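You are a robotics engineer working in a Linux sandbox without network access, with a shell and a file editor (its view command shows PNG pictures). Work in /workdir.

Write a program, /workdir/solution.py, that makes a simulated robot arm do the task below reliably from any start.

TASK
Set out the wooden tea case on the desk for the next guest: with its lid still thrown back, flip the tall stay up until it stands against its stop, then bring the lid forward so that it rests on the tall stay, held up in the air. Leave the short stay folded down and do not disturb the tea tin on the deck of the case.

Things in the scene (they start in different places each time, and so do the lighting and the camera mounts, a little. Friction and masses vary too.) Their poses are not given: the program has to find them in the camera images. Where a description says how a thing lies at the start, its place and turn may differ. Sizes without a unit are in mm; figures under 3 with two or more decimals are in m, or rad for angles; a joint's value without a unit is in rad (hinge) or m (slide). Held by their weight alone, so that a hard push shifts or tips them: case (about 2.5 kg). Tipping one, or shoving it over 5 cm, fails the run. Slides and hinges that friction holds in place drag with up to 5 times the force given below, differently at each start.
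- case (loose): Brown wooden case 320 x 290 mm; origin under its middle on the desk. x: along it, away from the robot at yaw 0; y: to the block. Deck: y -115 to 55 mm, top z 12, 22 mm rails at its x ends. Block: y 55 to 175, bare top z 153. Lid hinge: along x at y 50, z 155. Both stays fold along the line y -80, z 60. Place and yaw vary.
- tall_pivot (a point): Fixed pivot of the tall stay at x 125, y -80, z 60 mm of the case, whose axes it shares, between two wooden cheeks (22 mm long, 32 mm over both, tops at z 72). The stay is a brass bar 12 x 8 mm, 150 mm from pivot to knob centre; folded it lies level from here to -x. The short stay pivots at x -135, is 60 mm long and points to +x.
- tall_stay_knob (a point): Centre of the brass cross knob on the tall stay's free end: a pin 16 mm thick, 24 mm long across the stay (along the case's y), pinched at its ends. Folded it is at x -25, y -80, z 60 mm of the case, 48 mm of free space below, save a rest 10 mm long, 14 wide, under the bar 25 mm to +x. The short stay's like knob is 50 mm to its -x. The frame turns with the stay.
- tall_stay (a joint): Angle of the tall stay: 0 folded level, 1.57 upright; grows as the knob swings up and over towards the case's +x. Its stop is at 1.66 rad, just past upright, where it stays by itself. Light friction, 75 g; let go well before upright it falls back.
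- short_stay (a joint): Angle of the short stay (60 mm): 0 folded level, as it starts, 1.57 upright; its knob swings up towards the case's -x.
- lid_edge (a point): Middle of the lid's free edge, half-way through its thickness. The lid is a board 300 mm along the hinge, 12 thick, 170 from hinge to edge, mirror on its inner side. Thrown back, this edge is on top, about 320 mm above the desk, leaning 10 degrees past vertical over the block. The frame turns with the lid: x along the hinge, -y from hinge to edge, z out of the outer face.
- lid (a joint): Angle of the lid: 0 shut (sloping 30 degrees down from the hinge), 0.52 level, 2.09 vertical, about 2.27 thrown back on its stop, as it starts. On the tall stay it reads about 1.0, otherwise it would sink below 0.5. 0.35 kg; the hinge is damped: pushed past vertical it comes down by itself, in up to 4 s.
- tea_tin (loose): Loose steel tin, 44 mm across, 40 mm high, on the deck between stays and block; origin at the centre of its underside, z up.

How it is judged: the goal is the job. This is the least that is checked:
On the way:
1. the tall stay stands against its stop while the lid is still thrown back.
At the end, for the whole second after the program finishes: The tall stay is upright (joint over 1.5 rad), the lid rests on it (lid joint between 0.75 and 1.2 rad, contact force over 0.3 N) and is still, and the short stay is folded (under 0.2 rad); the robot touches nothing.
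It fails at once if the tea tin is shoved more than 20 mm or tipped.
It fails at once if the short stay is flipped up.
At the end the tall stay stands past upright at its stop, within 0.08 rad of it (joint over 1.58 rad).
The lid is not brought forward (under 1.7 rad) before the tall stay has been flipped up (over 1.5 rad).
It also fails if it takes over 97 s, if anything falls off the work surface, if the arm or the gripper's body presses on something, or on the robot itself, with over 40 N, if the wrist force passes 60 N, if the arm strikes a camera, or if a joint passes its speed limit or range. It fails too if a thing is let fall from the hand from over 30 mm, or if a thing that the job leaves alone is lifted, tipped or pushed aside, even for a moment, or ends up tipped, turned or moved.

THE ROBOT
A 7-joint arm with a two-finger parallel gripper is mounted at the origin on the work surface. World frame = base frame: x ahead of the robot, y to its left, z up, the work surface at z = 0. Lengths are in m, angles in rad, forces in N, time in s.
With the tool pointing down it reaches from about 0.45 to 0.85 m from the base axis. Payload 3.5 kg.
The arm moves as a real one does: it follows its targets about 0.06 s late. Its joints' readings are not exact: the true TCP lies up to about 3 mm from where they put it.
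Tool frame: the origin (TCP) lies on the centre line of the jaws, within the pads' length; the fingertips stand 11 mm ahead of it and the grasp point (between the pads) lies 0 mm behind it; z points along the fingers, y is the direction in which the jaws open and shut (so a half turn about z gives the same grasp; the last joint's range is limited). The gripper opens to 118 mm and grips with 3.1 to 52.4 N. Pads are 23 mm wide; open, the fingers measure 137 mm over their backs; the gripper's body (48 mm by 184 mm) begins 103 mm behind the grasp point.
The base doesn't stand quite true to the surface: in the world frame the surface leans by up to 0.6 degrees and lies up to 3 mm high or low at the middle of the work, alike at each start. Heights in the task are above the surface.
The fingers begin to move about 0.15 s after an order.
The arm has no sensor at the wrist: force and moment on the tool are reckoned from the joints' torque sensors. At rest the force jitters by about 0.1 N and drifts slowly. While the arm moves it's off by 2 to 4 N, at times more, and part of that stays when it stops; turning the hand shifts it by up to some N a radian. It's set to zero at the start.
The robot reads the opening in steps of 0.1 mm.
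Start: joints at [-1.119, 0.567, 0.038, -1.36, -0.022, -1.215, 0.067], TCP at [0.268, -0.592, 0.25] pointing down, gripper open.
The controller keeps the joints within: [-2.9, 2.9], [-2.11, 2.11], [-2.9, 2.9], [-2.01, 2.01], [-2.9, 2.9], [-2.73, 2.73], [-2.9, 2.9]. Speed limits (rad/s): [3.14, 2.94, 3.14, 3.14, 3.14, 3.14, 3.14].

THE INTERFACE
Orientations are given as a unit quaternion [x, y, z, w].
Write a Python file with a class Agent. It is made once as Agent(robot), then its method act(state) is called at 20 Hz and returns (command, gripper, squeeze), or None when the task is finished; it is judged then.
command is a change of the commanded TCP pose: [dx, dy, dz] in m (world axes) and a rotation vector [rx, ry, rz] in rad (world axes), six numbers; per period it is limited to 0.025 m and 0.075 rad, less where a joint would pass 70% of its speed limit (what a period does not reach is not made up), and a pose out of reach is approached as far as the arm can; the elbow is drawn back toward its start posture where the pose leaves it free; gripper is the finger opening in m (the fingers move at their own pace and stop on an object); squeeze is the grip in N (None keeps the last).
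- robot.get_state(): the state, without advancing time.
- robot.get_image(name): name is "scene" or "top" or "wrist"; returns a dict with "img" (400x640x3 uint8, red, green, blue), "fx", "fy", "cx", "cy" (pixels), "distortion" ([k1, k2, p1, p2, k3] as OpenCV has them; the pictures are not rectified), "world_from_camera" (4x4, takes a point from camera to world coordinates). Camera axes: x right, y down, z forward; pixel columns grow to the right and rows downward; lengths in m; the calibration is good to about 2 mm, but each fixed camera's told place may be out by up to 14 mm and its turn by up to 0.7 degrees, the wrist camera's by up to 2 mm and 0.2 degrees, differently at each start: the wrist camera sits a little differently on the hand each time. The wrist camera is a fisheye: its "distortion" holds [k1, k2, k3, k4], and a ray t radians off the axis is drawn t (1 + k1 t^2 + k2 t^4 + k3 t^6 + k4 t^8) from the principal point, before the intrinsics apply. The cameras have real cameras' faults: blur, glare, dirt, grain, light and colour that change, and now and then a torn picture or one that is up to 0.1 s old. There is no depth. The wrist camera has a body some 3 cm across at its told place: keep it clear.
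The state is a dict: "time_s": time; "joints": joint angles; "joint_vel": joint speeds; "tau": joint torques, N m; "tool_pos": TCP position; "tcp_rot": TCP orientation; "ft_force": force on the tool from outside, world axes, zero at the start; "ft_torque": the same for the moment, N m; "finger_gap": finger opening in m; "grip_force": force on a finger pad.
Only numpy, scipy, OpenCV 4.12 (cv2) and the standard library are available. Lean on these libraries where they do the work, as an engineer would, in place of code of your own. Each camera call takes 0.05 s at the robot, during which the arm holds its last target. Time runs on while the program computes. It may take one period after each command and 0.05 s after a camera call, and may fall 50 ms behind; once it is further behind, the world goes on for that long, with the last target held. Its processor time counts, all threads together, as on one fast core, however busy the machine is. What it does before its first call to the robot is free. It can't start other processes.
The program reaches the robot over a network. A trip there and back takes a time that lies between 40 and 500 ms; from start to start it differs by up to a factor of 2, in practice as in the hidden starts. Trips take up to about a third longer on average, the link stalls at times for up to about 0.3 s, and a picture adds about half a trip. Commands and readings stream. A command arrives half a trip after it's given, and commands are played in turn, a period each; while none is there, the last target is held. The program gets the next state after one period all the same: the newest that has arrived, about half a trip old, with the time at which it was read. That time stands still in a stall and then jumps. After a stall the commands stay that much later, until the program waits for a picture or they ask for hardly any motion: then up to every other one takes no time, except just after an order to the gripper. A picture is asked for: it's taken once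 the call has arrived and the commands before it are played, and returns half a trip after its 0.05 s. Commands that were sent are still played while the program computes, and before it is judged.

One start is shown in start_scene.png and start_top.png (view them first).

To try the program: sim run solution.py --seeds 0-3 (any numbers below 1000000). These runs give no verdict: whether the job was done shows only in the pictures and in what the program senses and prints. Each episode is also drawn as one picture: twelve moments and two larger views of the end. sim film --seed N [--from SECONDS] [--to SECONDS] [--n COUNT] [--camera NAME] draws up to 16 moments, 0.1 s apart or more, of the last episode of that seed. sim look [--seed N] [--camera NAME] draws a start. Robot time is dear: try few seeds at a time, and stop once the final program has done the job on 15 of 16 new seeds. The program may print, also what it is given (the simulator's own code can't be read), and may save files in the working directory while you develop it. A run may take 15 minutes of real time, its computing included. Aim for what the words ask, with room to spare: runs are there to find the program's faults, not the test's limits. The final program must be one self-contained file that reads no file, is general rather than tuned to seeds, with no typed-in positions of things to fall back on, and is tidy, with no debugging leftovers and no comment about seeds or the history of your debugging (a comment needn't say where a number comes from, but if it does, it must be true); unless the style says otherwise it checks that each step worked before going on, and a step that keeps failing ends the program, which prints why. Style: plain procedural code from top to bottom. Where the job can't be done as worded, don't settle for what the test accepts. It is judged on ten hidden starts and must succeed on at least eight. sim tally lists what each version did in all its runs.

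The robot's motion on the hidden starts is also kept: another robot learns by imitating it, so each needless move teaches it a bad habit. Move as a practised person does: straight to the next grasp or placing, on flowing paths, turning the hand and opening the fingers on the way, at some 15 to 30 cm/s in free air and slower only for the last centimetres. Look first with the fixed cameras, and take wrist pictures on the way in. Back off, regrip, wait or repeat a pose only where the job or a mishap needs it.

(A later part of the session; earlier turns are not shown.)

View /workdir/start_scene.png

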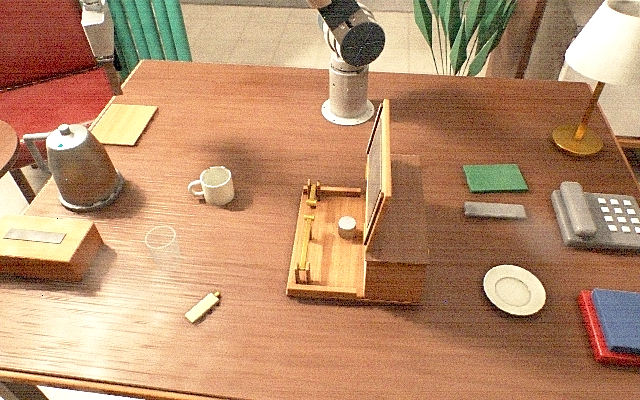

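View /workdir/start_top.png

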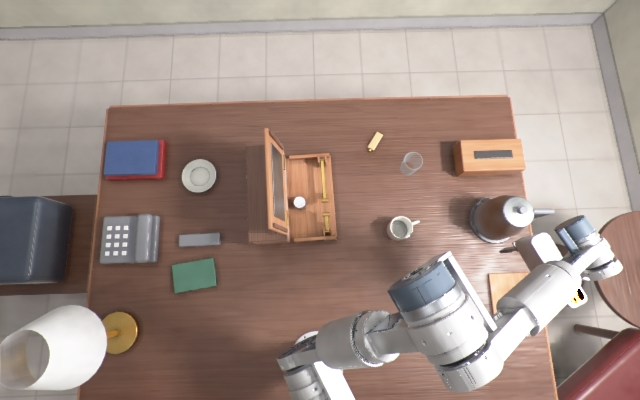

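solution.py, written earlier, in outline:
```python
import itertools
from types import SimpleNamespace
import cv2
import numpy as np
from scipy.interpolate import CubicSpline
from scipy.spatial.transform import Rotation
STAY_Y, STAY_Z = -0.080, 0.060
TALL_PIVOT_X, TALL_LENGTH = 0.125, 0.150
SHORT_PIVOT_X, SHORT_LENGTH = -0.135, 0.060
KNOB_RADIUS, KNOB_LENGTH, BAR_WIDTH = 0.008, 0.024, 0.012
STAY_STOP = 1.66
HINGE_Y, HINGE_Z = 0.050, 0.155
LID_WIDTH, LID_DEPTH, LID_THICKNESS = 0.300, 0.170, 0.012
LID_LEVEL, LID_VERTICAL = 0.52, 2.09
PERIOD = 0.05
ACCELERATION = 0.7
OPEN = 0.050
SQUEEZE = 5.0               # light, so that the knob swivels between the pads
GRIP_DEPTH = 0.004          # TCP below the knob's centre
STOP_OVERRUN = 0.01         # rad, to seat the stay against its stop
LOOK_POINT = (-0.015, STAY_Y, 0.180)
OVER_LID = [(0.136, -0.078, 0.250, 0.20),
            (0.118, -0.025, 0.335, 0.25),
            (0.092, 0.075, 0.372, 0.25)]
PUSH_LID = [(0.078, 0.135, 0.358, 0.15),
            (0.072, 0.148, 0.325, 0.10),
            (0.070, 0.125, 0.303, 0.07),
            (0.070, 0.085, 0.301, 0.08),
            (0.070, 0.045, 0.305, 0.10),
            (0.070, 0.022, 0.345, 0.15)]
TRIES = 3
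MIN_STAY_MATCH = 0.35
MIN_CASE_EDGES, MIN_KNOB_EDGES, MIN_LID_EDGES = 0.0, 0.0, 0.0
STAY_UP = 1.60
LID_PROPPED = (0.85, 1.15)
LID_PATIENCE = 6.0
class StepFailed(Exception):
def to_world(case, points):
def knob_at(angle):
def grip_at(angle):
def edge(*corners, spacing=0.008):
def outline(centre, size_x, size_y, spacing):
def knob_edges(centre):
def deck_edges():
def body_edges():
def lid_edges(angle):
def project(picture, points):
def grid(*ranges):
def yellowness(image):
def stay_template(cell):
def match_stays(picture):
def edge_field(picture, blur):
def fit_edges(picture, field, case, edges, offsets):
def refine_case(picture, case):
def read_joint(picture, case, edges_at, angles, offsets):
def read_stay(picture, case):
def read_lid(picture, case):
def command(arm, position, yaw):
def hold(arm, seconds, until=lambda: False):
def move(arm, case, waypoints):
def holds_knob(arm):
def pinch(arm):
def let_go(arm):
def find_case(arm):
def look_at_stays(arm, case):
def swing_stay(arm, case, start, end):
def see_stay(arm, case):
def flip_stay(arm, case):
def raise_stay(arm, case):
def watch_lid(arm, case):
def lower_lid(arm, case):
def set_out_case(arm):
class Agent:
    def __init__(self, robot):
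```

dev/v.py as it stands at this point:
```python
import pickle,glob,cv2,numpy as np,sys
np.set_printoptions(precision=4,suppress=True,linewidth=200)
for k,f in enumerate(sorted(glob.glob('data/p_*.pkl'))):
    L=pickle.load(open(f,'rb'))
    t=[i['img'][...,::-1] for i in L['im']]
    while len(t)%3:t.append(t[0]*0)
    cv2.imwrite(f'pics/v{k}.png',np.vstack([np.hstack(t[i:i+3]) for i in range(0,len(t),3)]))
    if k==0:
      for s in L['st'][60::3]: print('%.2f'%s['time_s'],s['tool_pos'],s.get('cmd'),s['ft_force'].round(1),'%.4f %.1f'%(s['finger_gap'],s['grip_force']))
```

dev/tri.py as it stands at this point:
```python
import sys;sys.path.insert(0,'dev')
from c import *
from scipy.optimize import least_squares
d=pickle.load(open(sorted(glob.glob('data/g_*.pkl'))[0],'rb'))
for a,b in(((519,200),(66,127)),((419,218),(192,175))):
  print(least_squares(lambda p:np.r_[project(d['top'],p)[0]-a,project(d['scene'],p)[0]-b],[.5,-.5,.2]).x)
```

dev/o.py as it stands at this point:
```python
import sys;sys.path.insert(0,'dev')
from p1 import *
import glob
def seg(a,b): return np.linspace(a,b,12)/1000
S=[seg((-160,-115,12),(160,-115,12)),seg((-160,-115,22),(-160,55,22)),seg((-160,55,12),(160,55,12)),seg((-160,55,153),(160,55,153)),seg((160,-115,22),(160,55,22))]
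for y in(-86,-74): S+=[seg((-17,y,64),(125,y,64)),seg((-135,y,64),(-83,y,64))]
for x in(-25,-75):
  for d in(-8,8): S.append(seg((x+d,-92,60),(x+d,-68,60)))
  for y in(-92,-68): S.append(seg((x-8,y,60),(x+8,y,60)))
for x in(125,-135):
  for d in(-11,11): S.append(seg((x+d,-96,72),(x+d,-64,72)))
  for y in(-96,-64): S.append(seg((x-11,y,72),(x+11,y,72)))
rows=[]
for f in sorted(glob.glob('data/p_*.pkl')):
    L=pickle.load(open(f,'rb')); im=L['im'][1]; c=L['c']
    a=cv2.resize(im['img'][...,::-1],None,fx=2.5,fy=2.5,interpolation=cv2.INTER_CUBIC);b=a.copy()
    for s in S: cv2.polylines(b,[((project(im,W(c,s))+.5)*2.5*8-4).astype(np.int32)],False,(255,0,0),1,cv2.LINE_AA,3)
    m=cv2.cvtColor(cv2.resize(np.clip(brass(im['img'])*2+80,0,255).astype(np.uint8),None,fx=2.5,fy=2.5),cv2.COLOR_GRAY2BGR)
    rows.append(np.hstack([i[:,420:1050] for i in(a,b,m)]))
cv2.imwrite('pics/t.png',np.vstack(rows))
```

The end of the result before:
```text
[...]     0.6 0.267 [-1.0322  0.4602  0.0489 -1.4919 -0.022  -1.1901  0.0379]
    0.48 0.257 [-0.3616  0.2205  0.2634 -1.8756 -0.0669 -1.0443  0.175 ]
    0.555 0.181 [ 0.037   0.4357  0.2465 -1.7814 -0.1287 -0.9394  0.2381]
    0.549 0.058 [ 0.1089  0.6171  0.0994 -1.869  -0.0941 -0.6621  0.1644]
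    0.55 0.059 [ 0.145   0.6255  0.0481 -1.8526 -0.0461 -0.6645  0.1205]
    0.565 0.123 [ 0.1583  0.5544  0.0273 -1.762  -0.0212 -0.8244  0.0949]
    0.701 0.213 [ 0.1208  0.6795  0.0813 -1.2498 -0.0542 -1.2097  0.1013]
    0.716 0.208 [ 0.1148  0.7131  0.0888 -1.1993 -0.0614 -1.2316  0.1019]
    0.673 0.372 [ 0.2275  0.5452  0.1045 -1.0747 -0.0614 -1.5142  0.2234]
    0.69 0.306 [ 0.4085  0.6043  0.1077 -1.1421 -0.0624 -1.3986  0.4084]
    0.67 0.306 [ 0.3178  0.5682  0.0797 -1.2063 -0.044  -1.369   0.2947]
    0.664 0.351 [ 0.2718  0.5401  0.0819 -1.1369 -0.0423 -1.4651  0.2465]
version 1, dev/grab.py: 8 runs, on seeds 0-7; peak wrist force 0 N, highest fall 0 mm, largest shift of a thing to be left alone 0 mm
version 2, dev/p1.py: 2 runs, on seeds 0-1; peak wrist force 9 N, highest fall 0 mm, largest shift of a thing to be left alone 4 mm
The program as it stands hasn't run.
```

```bash
cd /workdir; cat > dev/k.py <<'E'
import sys;sys.path.insert(0,'.')
from solution import *
import pickle,glob
from scipy.optimize import least_squares
np.set_printoptions(precision=4,suppress=True,linewidth=200)
Ls=[pickle.load(open(f,'rb')) for f in sorted(glob.glob('data/p_*.pkl'))]
S=[s for L in Ls for s in L['st']]
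q=np.array([s['joints'] for s in S]);p=np.array([s['tool_pos'] for s in S]);Z=np.array([Rotation.from_quat(s['tcp_rot']).apply([0,0,1]) for s in S])
def fk(x):
    r=Rotation.from_euler('ZYZ',q[:,:3]); r2=r*Rotation.from_euler('y',-q[:,3])
    return np.array([0,0,x[0]])+r.apply([x[4],0,x[1]])+r2.apply([x[5],0,x[2]])+Z*x[3]
r=least_squares(lambda x:(fk(x)-p).ravel(),[.35,.4,.4,.35,0,0]);print(r.x,np.abs(r.fun).max())
G=[pickle.load(open(f,'rb')) for f in sorted(glob.glob('data/g_*.pkl'))]
rows=[]
for L in Ls:
    b=L['im'][-1]; a=min(G,key=lambda g:abs(g['scene']['world_from_camera']-b['world_from_camera']).sum())['scene']
    u,v=project(b,to_world(np.r_[L['c'][:2],0,L['c'][2]],[.1,.02,.05]))[0].astype(int)
    A,B=[cv2.resize(cv2.GaussianBlur(i['img'],(0,0),.7)[v-70:v+70,u-100:u+100,::-1],None,fx=3.2,fy=3.2,interpolation=cv2.INTER_CUBIC) for i in(a,b)]
    rows.append(np.hstack([A,B,np.dstack([A[...,1],A[...,1],B[...,1]])]))
    c0=match_stays(L['im'][0])[1]; c=refine_case(L['im'][1],c0)[1]
    E=np.vstack([edge((-0.02,-.115,.012),(.16,-.115,.012),spacing=.004),edge((.16,-.11,.034),(.16,.04,.034),spacing=.004),edge((.16,.055,.153),(.16,.12,.153))])
    print(c,fit_edges(L['im'][5],edge_field(L['im'][5],1.),c,E,grid((.008,.0005),(.008,.0005),(0,1),(.03,.002))))
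cv2.imwrite('pics/t.png',np.vstack(rows))
for s in Ls[1]['st'][88:215:3]: print('%.2f'%s['time_s'],s['tool_pos'],s['ft_force'].round(1),'%.4f %.1f'%(s['finger_gap'],s['grip_force']))
E
python3 dev/k.py
```

View /workdir/pics/t.png

```text
[ 0.663   0.5749  0.3905  0.7914 -0.031  -0.0126] 0.040796123356739766
Traceback (most recent call last):
  File "/workdir/dev/k.py", line 22, in <module>
    print(c,fit_edges(L['im'][5],edge_field(L['im'][5],1.),c,E,grid((.008,.0005),(.008,.0005),(0,1),(.03,.002))))
            ~~~~~~~~~^^^^^^^^^^^^^^^^^^^^^^^^^^^^^^^^^^^^^^^^^^^^^^^^^^^^^^^^^^^^^^^^^^^^^^^^^^^^^^^^^^^^^^^^^^^
  File "/workdir/solution.py", line 201, in fit_edges
    samples = cv2.remap(field, moved.reshape(len(offsets), -1, 2), None, cv2.INTER_LINEAR)
cv2.error: OpenCV(4.12.0) /io/opencv/modules/imgproc/src/imgwarp.cpp:1713: error: (-215:Assertion failed) dst.cols < SHRT_MAX && dst.rows < SHRT_MAX && src.cols < SHRT_MAX && src.rows < SHRT_MAX in function 'remap'
```

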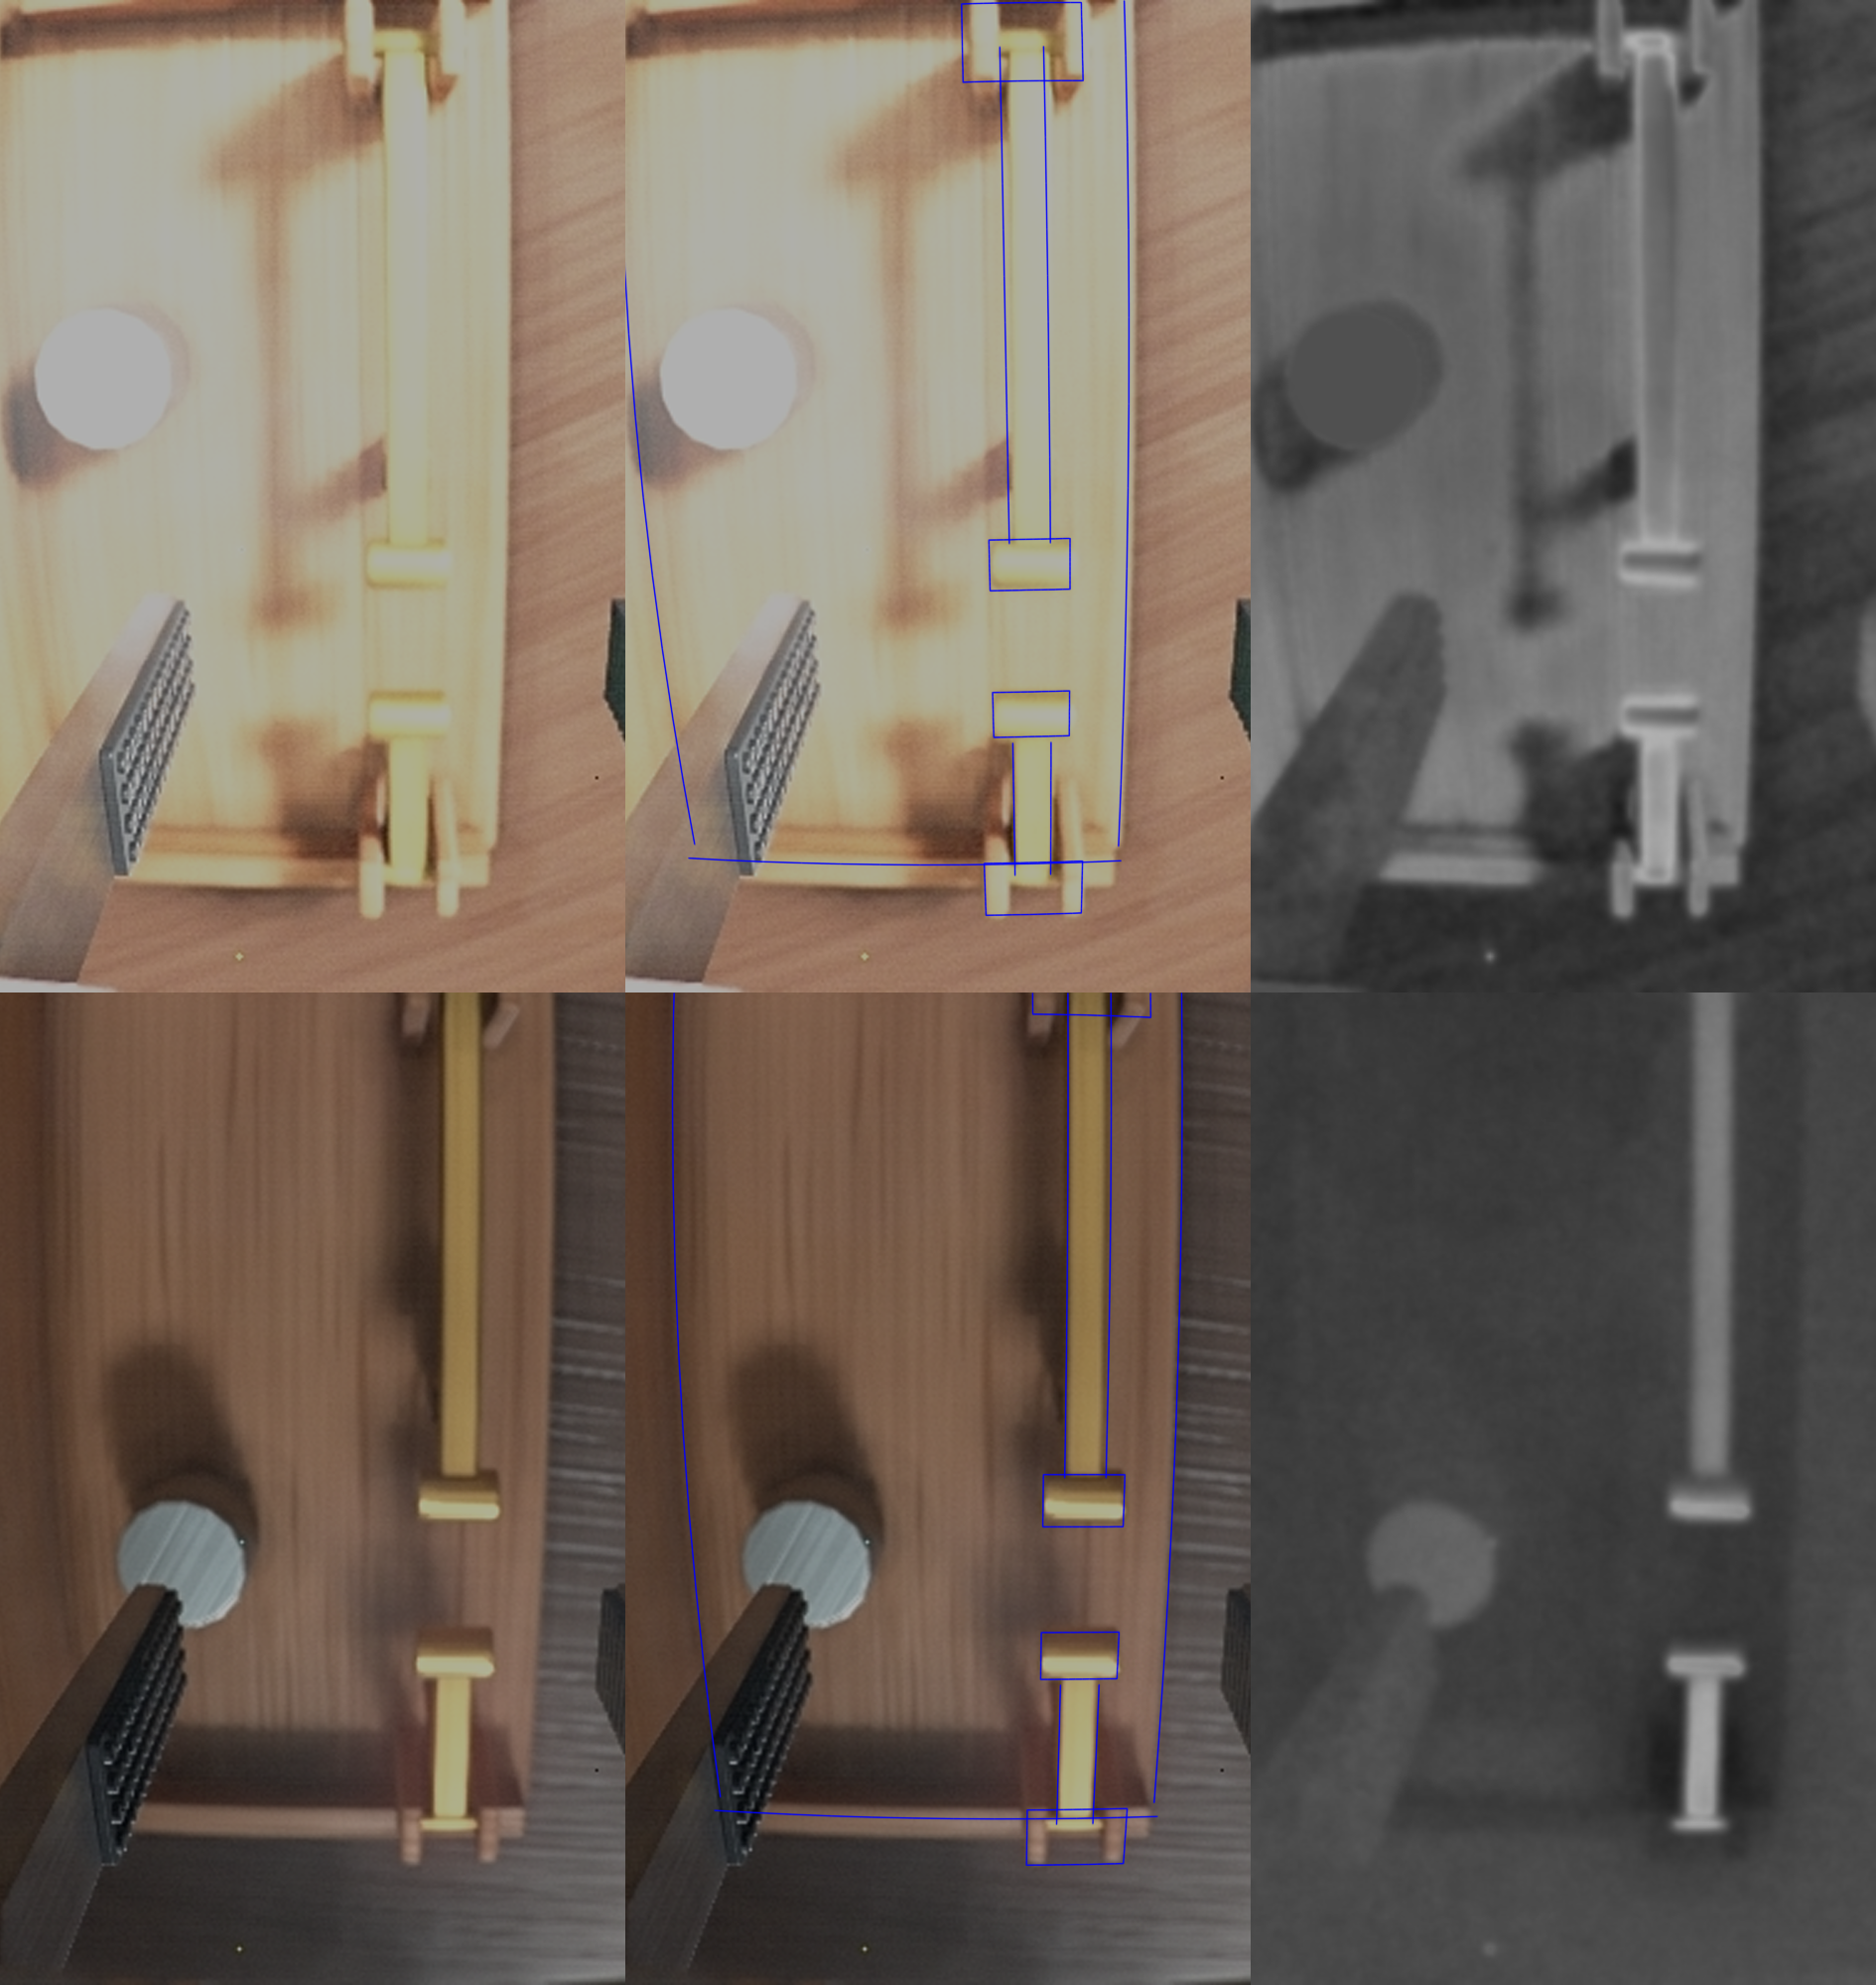

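```bash
cd /workdir; python3 - <<'E'
s=open('dev/k.py').read()
s=s.replace("(.03,.002)","(.024,.003)")
s=s.replace("r.apply([x[4],0,x[1]])+r2.apply([x[5],0,x[2]])+Z*x[3]","r.apply([x[4],x[6],x[1]])+r2.apply([x[5],0,x[2]])+Z*x[3]+Rotation.from_euler('z',q[:,0]).apply([x[7],x[8],0])+(r2*Rotation.from_euler('z',q[:,4])).apply([x[9],x[10],0])").replace("[.35,.4,.4,.35,0,0]","[.35,.4,.4,.35,0,0,0,0,0,0,0]")
s=s.replace("G=[pickle","""rr=np.hypot(p[:,0],p[:,1]);F=lambda r,z:np.column_stack([r*0+1,r,r*r,z,z*z]);w=np.linalg.lstsq(F(rr,p[:,2]),np.cos(q[:,3]),rcond=None)[0];print(w,abs(F(rr,p[:,2])@w-np.cos(q[:,3])).max())
for z in(.056,.1,.18,.21,.37): r_=np.array([.44,.46,.48,.5,.52,.75,.8,.85]);print(z,np.arccos(F(r_,r_*0+z)@w))
G=[pickle""")
open('dev/k.py','w').write(s)
E
python3 dev/k.py
```

View /workdir/pics/t.png

```text
[ 0.283   0.5143  0.3946  0.3287  0.     -0.     -0.0692 -0.      0.0827  0.     -0.0459] 6.106226635438361e-16
[-1.3082  0.8636  1.8307 -0.0255  2.9004] 0.04264877434795389
0.056 [2.1726 2.1128 2.0535 1.9944 1.9352 1.1843 0.974  0.7132]
0.1 [2.15   2.0911 2.0324 1.9739 1.9152 1.1639 0.9511 0.684 ]
0.18 [2.0765 2.0199 1.9633 1.9064 1.8491 1.0943 0.8714 0.5773]
0.21 [2.0389 1.9834 1.9276 1.8715 1.8148 1.0566 0.8272 0.5133]
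0.37 [1.758  1.7072 1.6551 1.6019 1.5473 0.7122 0.3423    nan]
[ 0.5506 -0.0726  0.004  -0.427 ] (np.float32(3.569904), array([ 0.5561, -0.0716,  0.004 , -0.43  ]))
[ 0.5642  0.148  -0.001   0.1   ] (np.float32(3.4454312), array([ 0.5627,  0.153 , -0.001 ,  0.088 ]))
5.56 [0.5489 0.0733 0.1373] [2.1 5.5 1.6] 0.0501 0.0
5.72 [0.5483 0.0688 0.1092] [1.1 4.4 0.7] 0.0501 0.0
5.84 [0.5479 0.0669 0.0878] [1.5 5.  1.2] 0.0501 0.0
6.67 [0.5449 0.0654 0.0584] [1.  6.  0.6] 0.0501 0.0
6.82 [0.5447 0.0654 0.0581] [1.1 5.9 0.6] 0.0501 0.0
6.96 [0.5447 0.0654 0.0581] [1.1 6.1 0.7] 0.0501 0.0
7.10 [0.5456 0.066  0.0585] [0.5 5.1 0.4] 0.0501 0.0
7.28 [0.5462 0.0657 0.0585] [0.  4.9 0.1] 0.0285 0.0
7.42 [0.5462 0.0655 0.0585] [-1.   4.3 -0. ] 0.0240 4.0
7.51 [0.5462 0.0656 0.0585] [-1.5  4.1 -0. ] 0.0240 4.0
7.70 [0.5462 0.0656 0.0585] [-2.5  3.7  0.1] 0.0240 4.0
8.55 [0.5462 0.0656 0.0587] [-2.5  2.8  0.5] 0.0240 4.0
8.70 [0.5462 0.0656 0.0587] [-2.6  2.8  0.4] 0.0240 4.0
8.84 [0.5462 0.0656 0.0587] [-2.5  2.7  0.4] 0.0240 4.0
9.01 [0.5462 0.0656 0.0587] [-1.2  2.7 -0.3] 0.0240 4.0
9.12 [0.5462 0.0656 0.0592] [-2.3  2.2 -0.3] 0.0240 4.0
9.31 [0.5462 0.0656 0.0603] [ 0.4  3.2 -1. ] 0.0240 4.0
9.46 [0.5464 0.0657 0.0655] [ 2.9  2.4 -2.5] 0.0240 4.0
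9.61 [0.5475 0.0658 0.0774] [ 2.6  3.4 -1.2] 0.0240 4.0
9.75 [0.55   0.066  0.0914] [ 1.9  3.5 -0.8] 0.0240 4.0
9.89 [0.5546 0.0665 0.108 ] [ 1.7  2.5 -4.1] 0.0240 4.0
10.05 [0.5633 0.0674 0.1286] [ 4.9 -0.8 -2.2] 0.0240 4.0
10.18 [0.5736 0.0689 0.1466] [ 5.1 -0.3 -2.9] 0.0240 4.0
10.35 [0.5919 0.0709 0.1695] [ 4.2  1.1 -4.6] 0.0240 4.0
10.50 [0.6109 0.0735 0.188 ] [ 4.7  3.3 -4.7] 0.0241 4.0
10.64 [0.6301 0.0753 0.1991] [ 2.5  0.2 -6.1] 0.0241 4.0
10.79 [0.6504 0.0772 0.2071] [ 2.8  0.6 -4.9] 0.0241 4.0
10.93 [0.668  0.0797 0.2111] [ 1.6  1.8 -6.9] 0.0240 4.0
11.05 [0.6806 0.0814 0.2127] [ 1.7  3.2 -5. ] 0.0240 4.0
11.23 [0.6964 0.0831 0.2132] [-0.3  1.9  0.8] 0.0240 4.0
11.36 [0.705  0.0839 0.2123] [2.4 4.9 6.6] 0.0240 4.0
11.55 [0.7081 0.0842 0.2104] [-3.7  5.   6.5] 0.0240 4.0
11.70 [0.7091 0.0844 0.2102] [-4.5  5.8  5. ] 0.0240 4.0
12.46 [0.7091 0.0844 0.2102] [-4.6  5.8  4.6] 0.0240 4.0
12.64 [0.7091 0.0844 0.2102] [-4.6  5.9  4.7] 0.0240 4.0
12.78 [0.7091 0.0844 0.2102] [-4.5  5.9  4.6] 0.0240 4.0
12.93 [0.7091 0.0844 0.2102] [-4.6  5.8  4.7] 0.0240 4.0
13.72 [0.711  0.0828 0.2081] [2.  5.4 0.5] 0.0501 0.0
13.88 [0.7111 0.0827 0.2081] [2.1 5.5 0.2] 0.0501 0.0
14.03 [0.7111 0.0826 0.2081] [2.1 5.7 0.1] 0.0501 0.0
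14.19 [0.7112 0.0825 0.2082] [ 1.8  5.6 -0.2] 0.0501 0.0
14.29 [0.7109 0.0818 0.2131] [ 0.8  5.8 -2.5] 0.0501 0.0
14.47 [0.7078 0.079  0.2548] [ 2.6  5.  -2.5] 0.0501 0.0
/workdir/dev/k.py:14: RuntimeWarning: invalid value encountered in arccos
  for z in(.056,.1,.18,.21,.37): r_=np.array([.44,.46,.48,.5,.52,.75,.8,.85]);print(z,np.arccos(F(r_,r_*0+z)@w))
```

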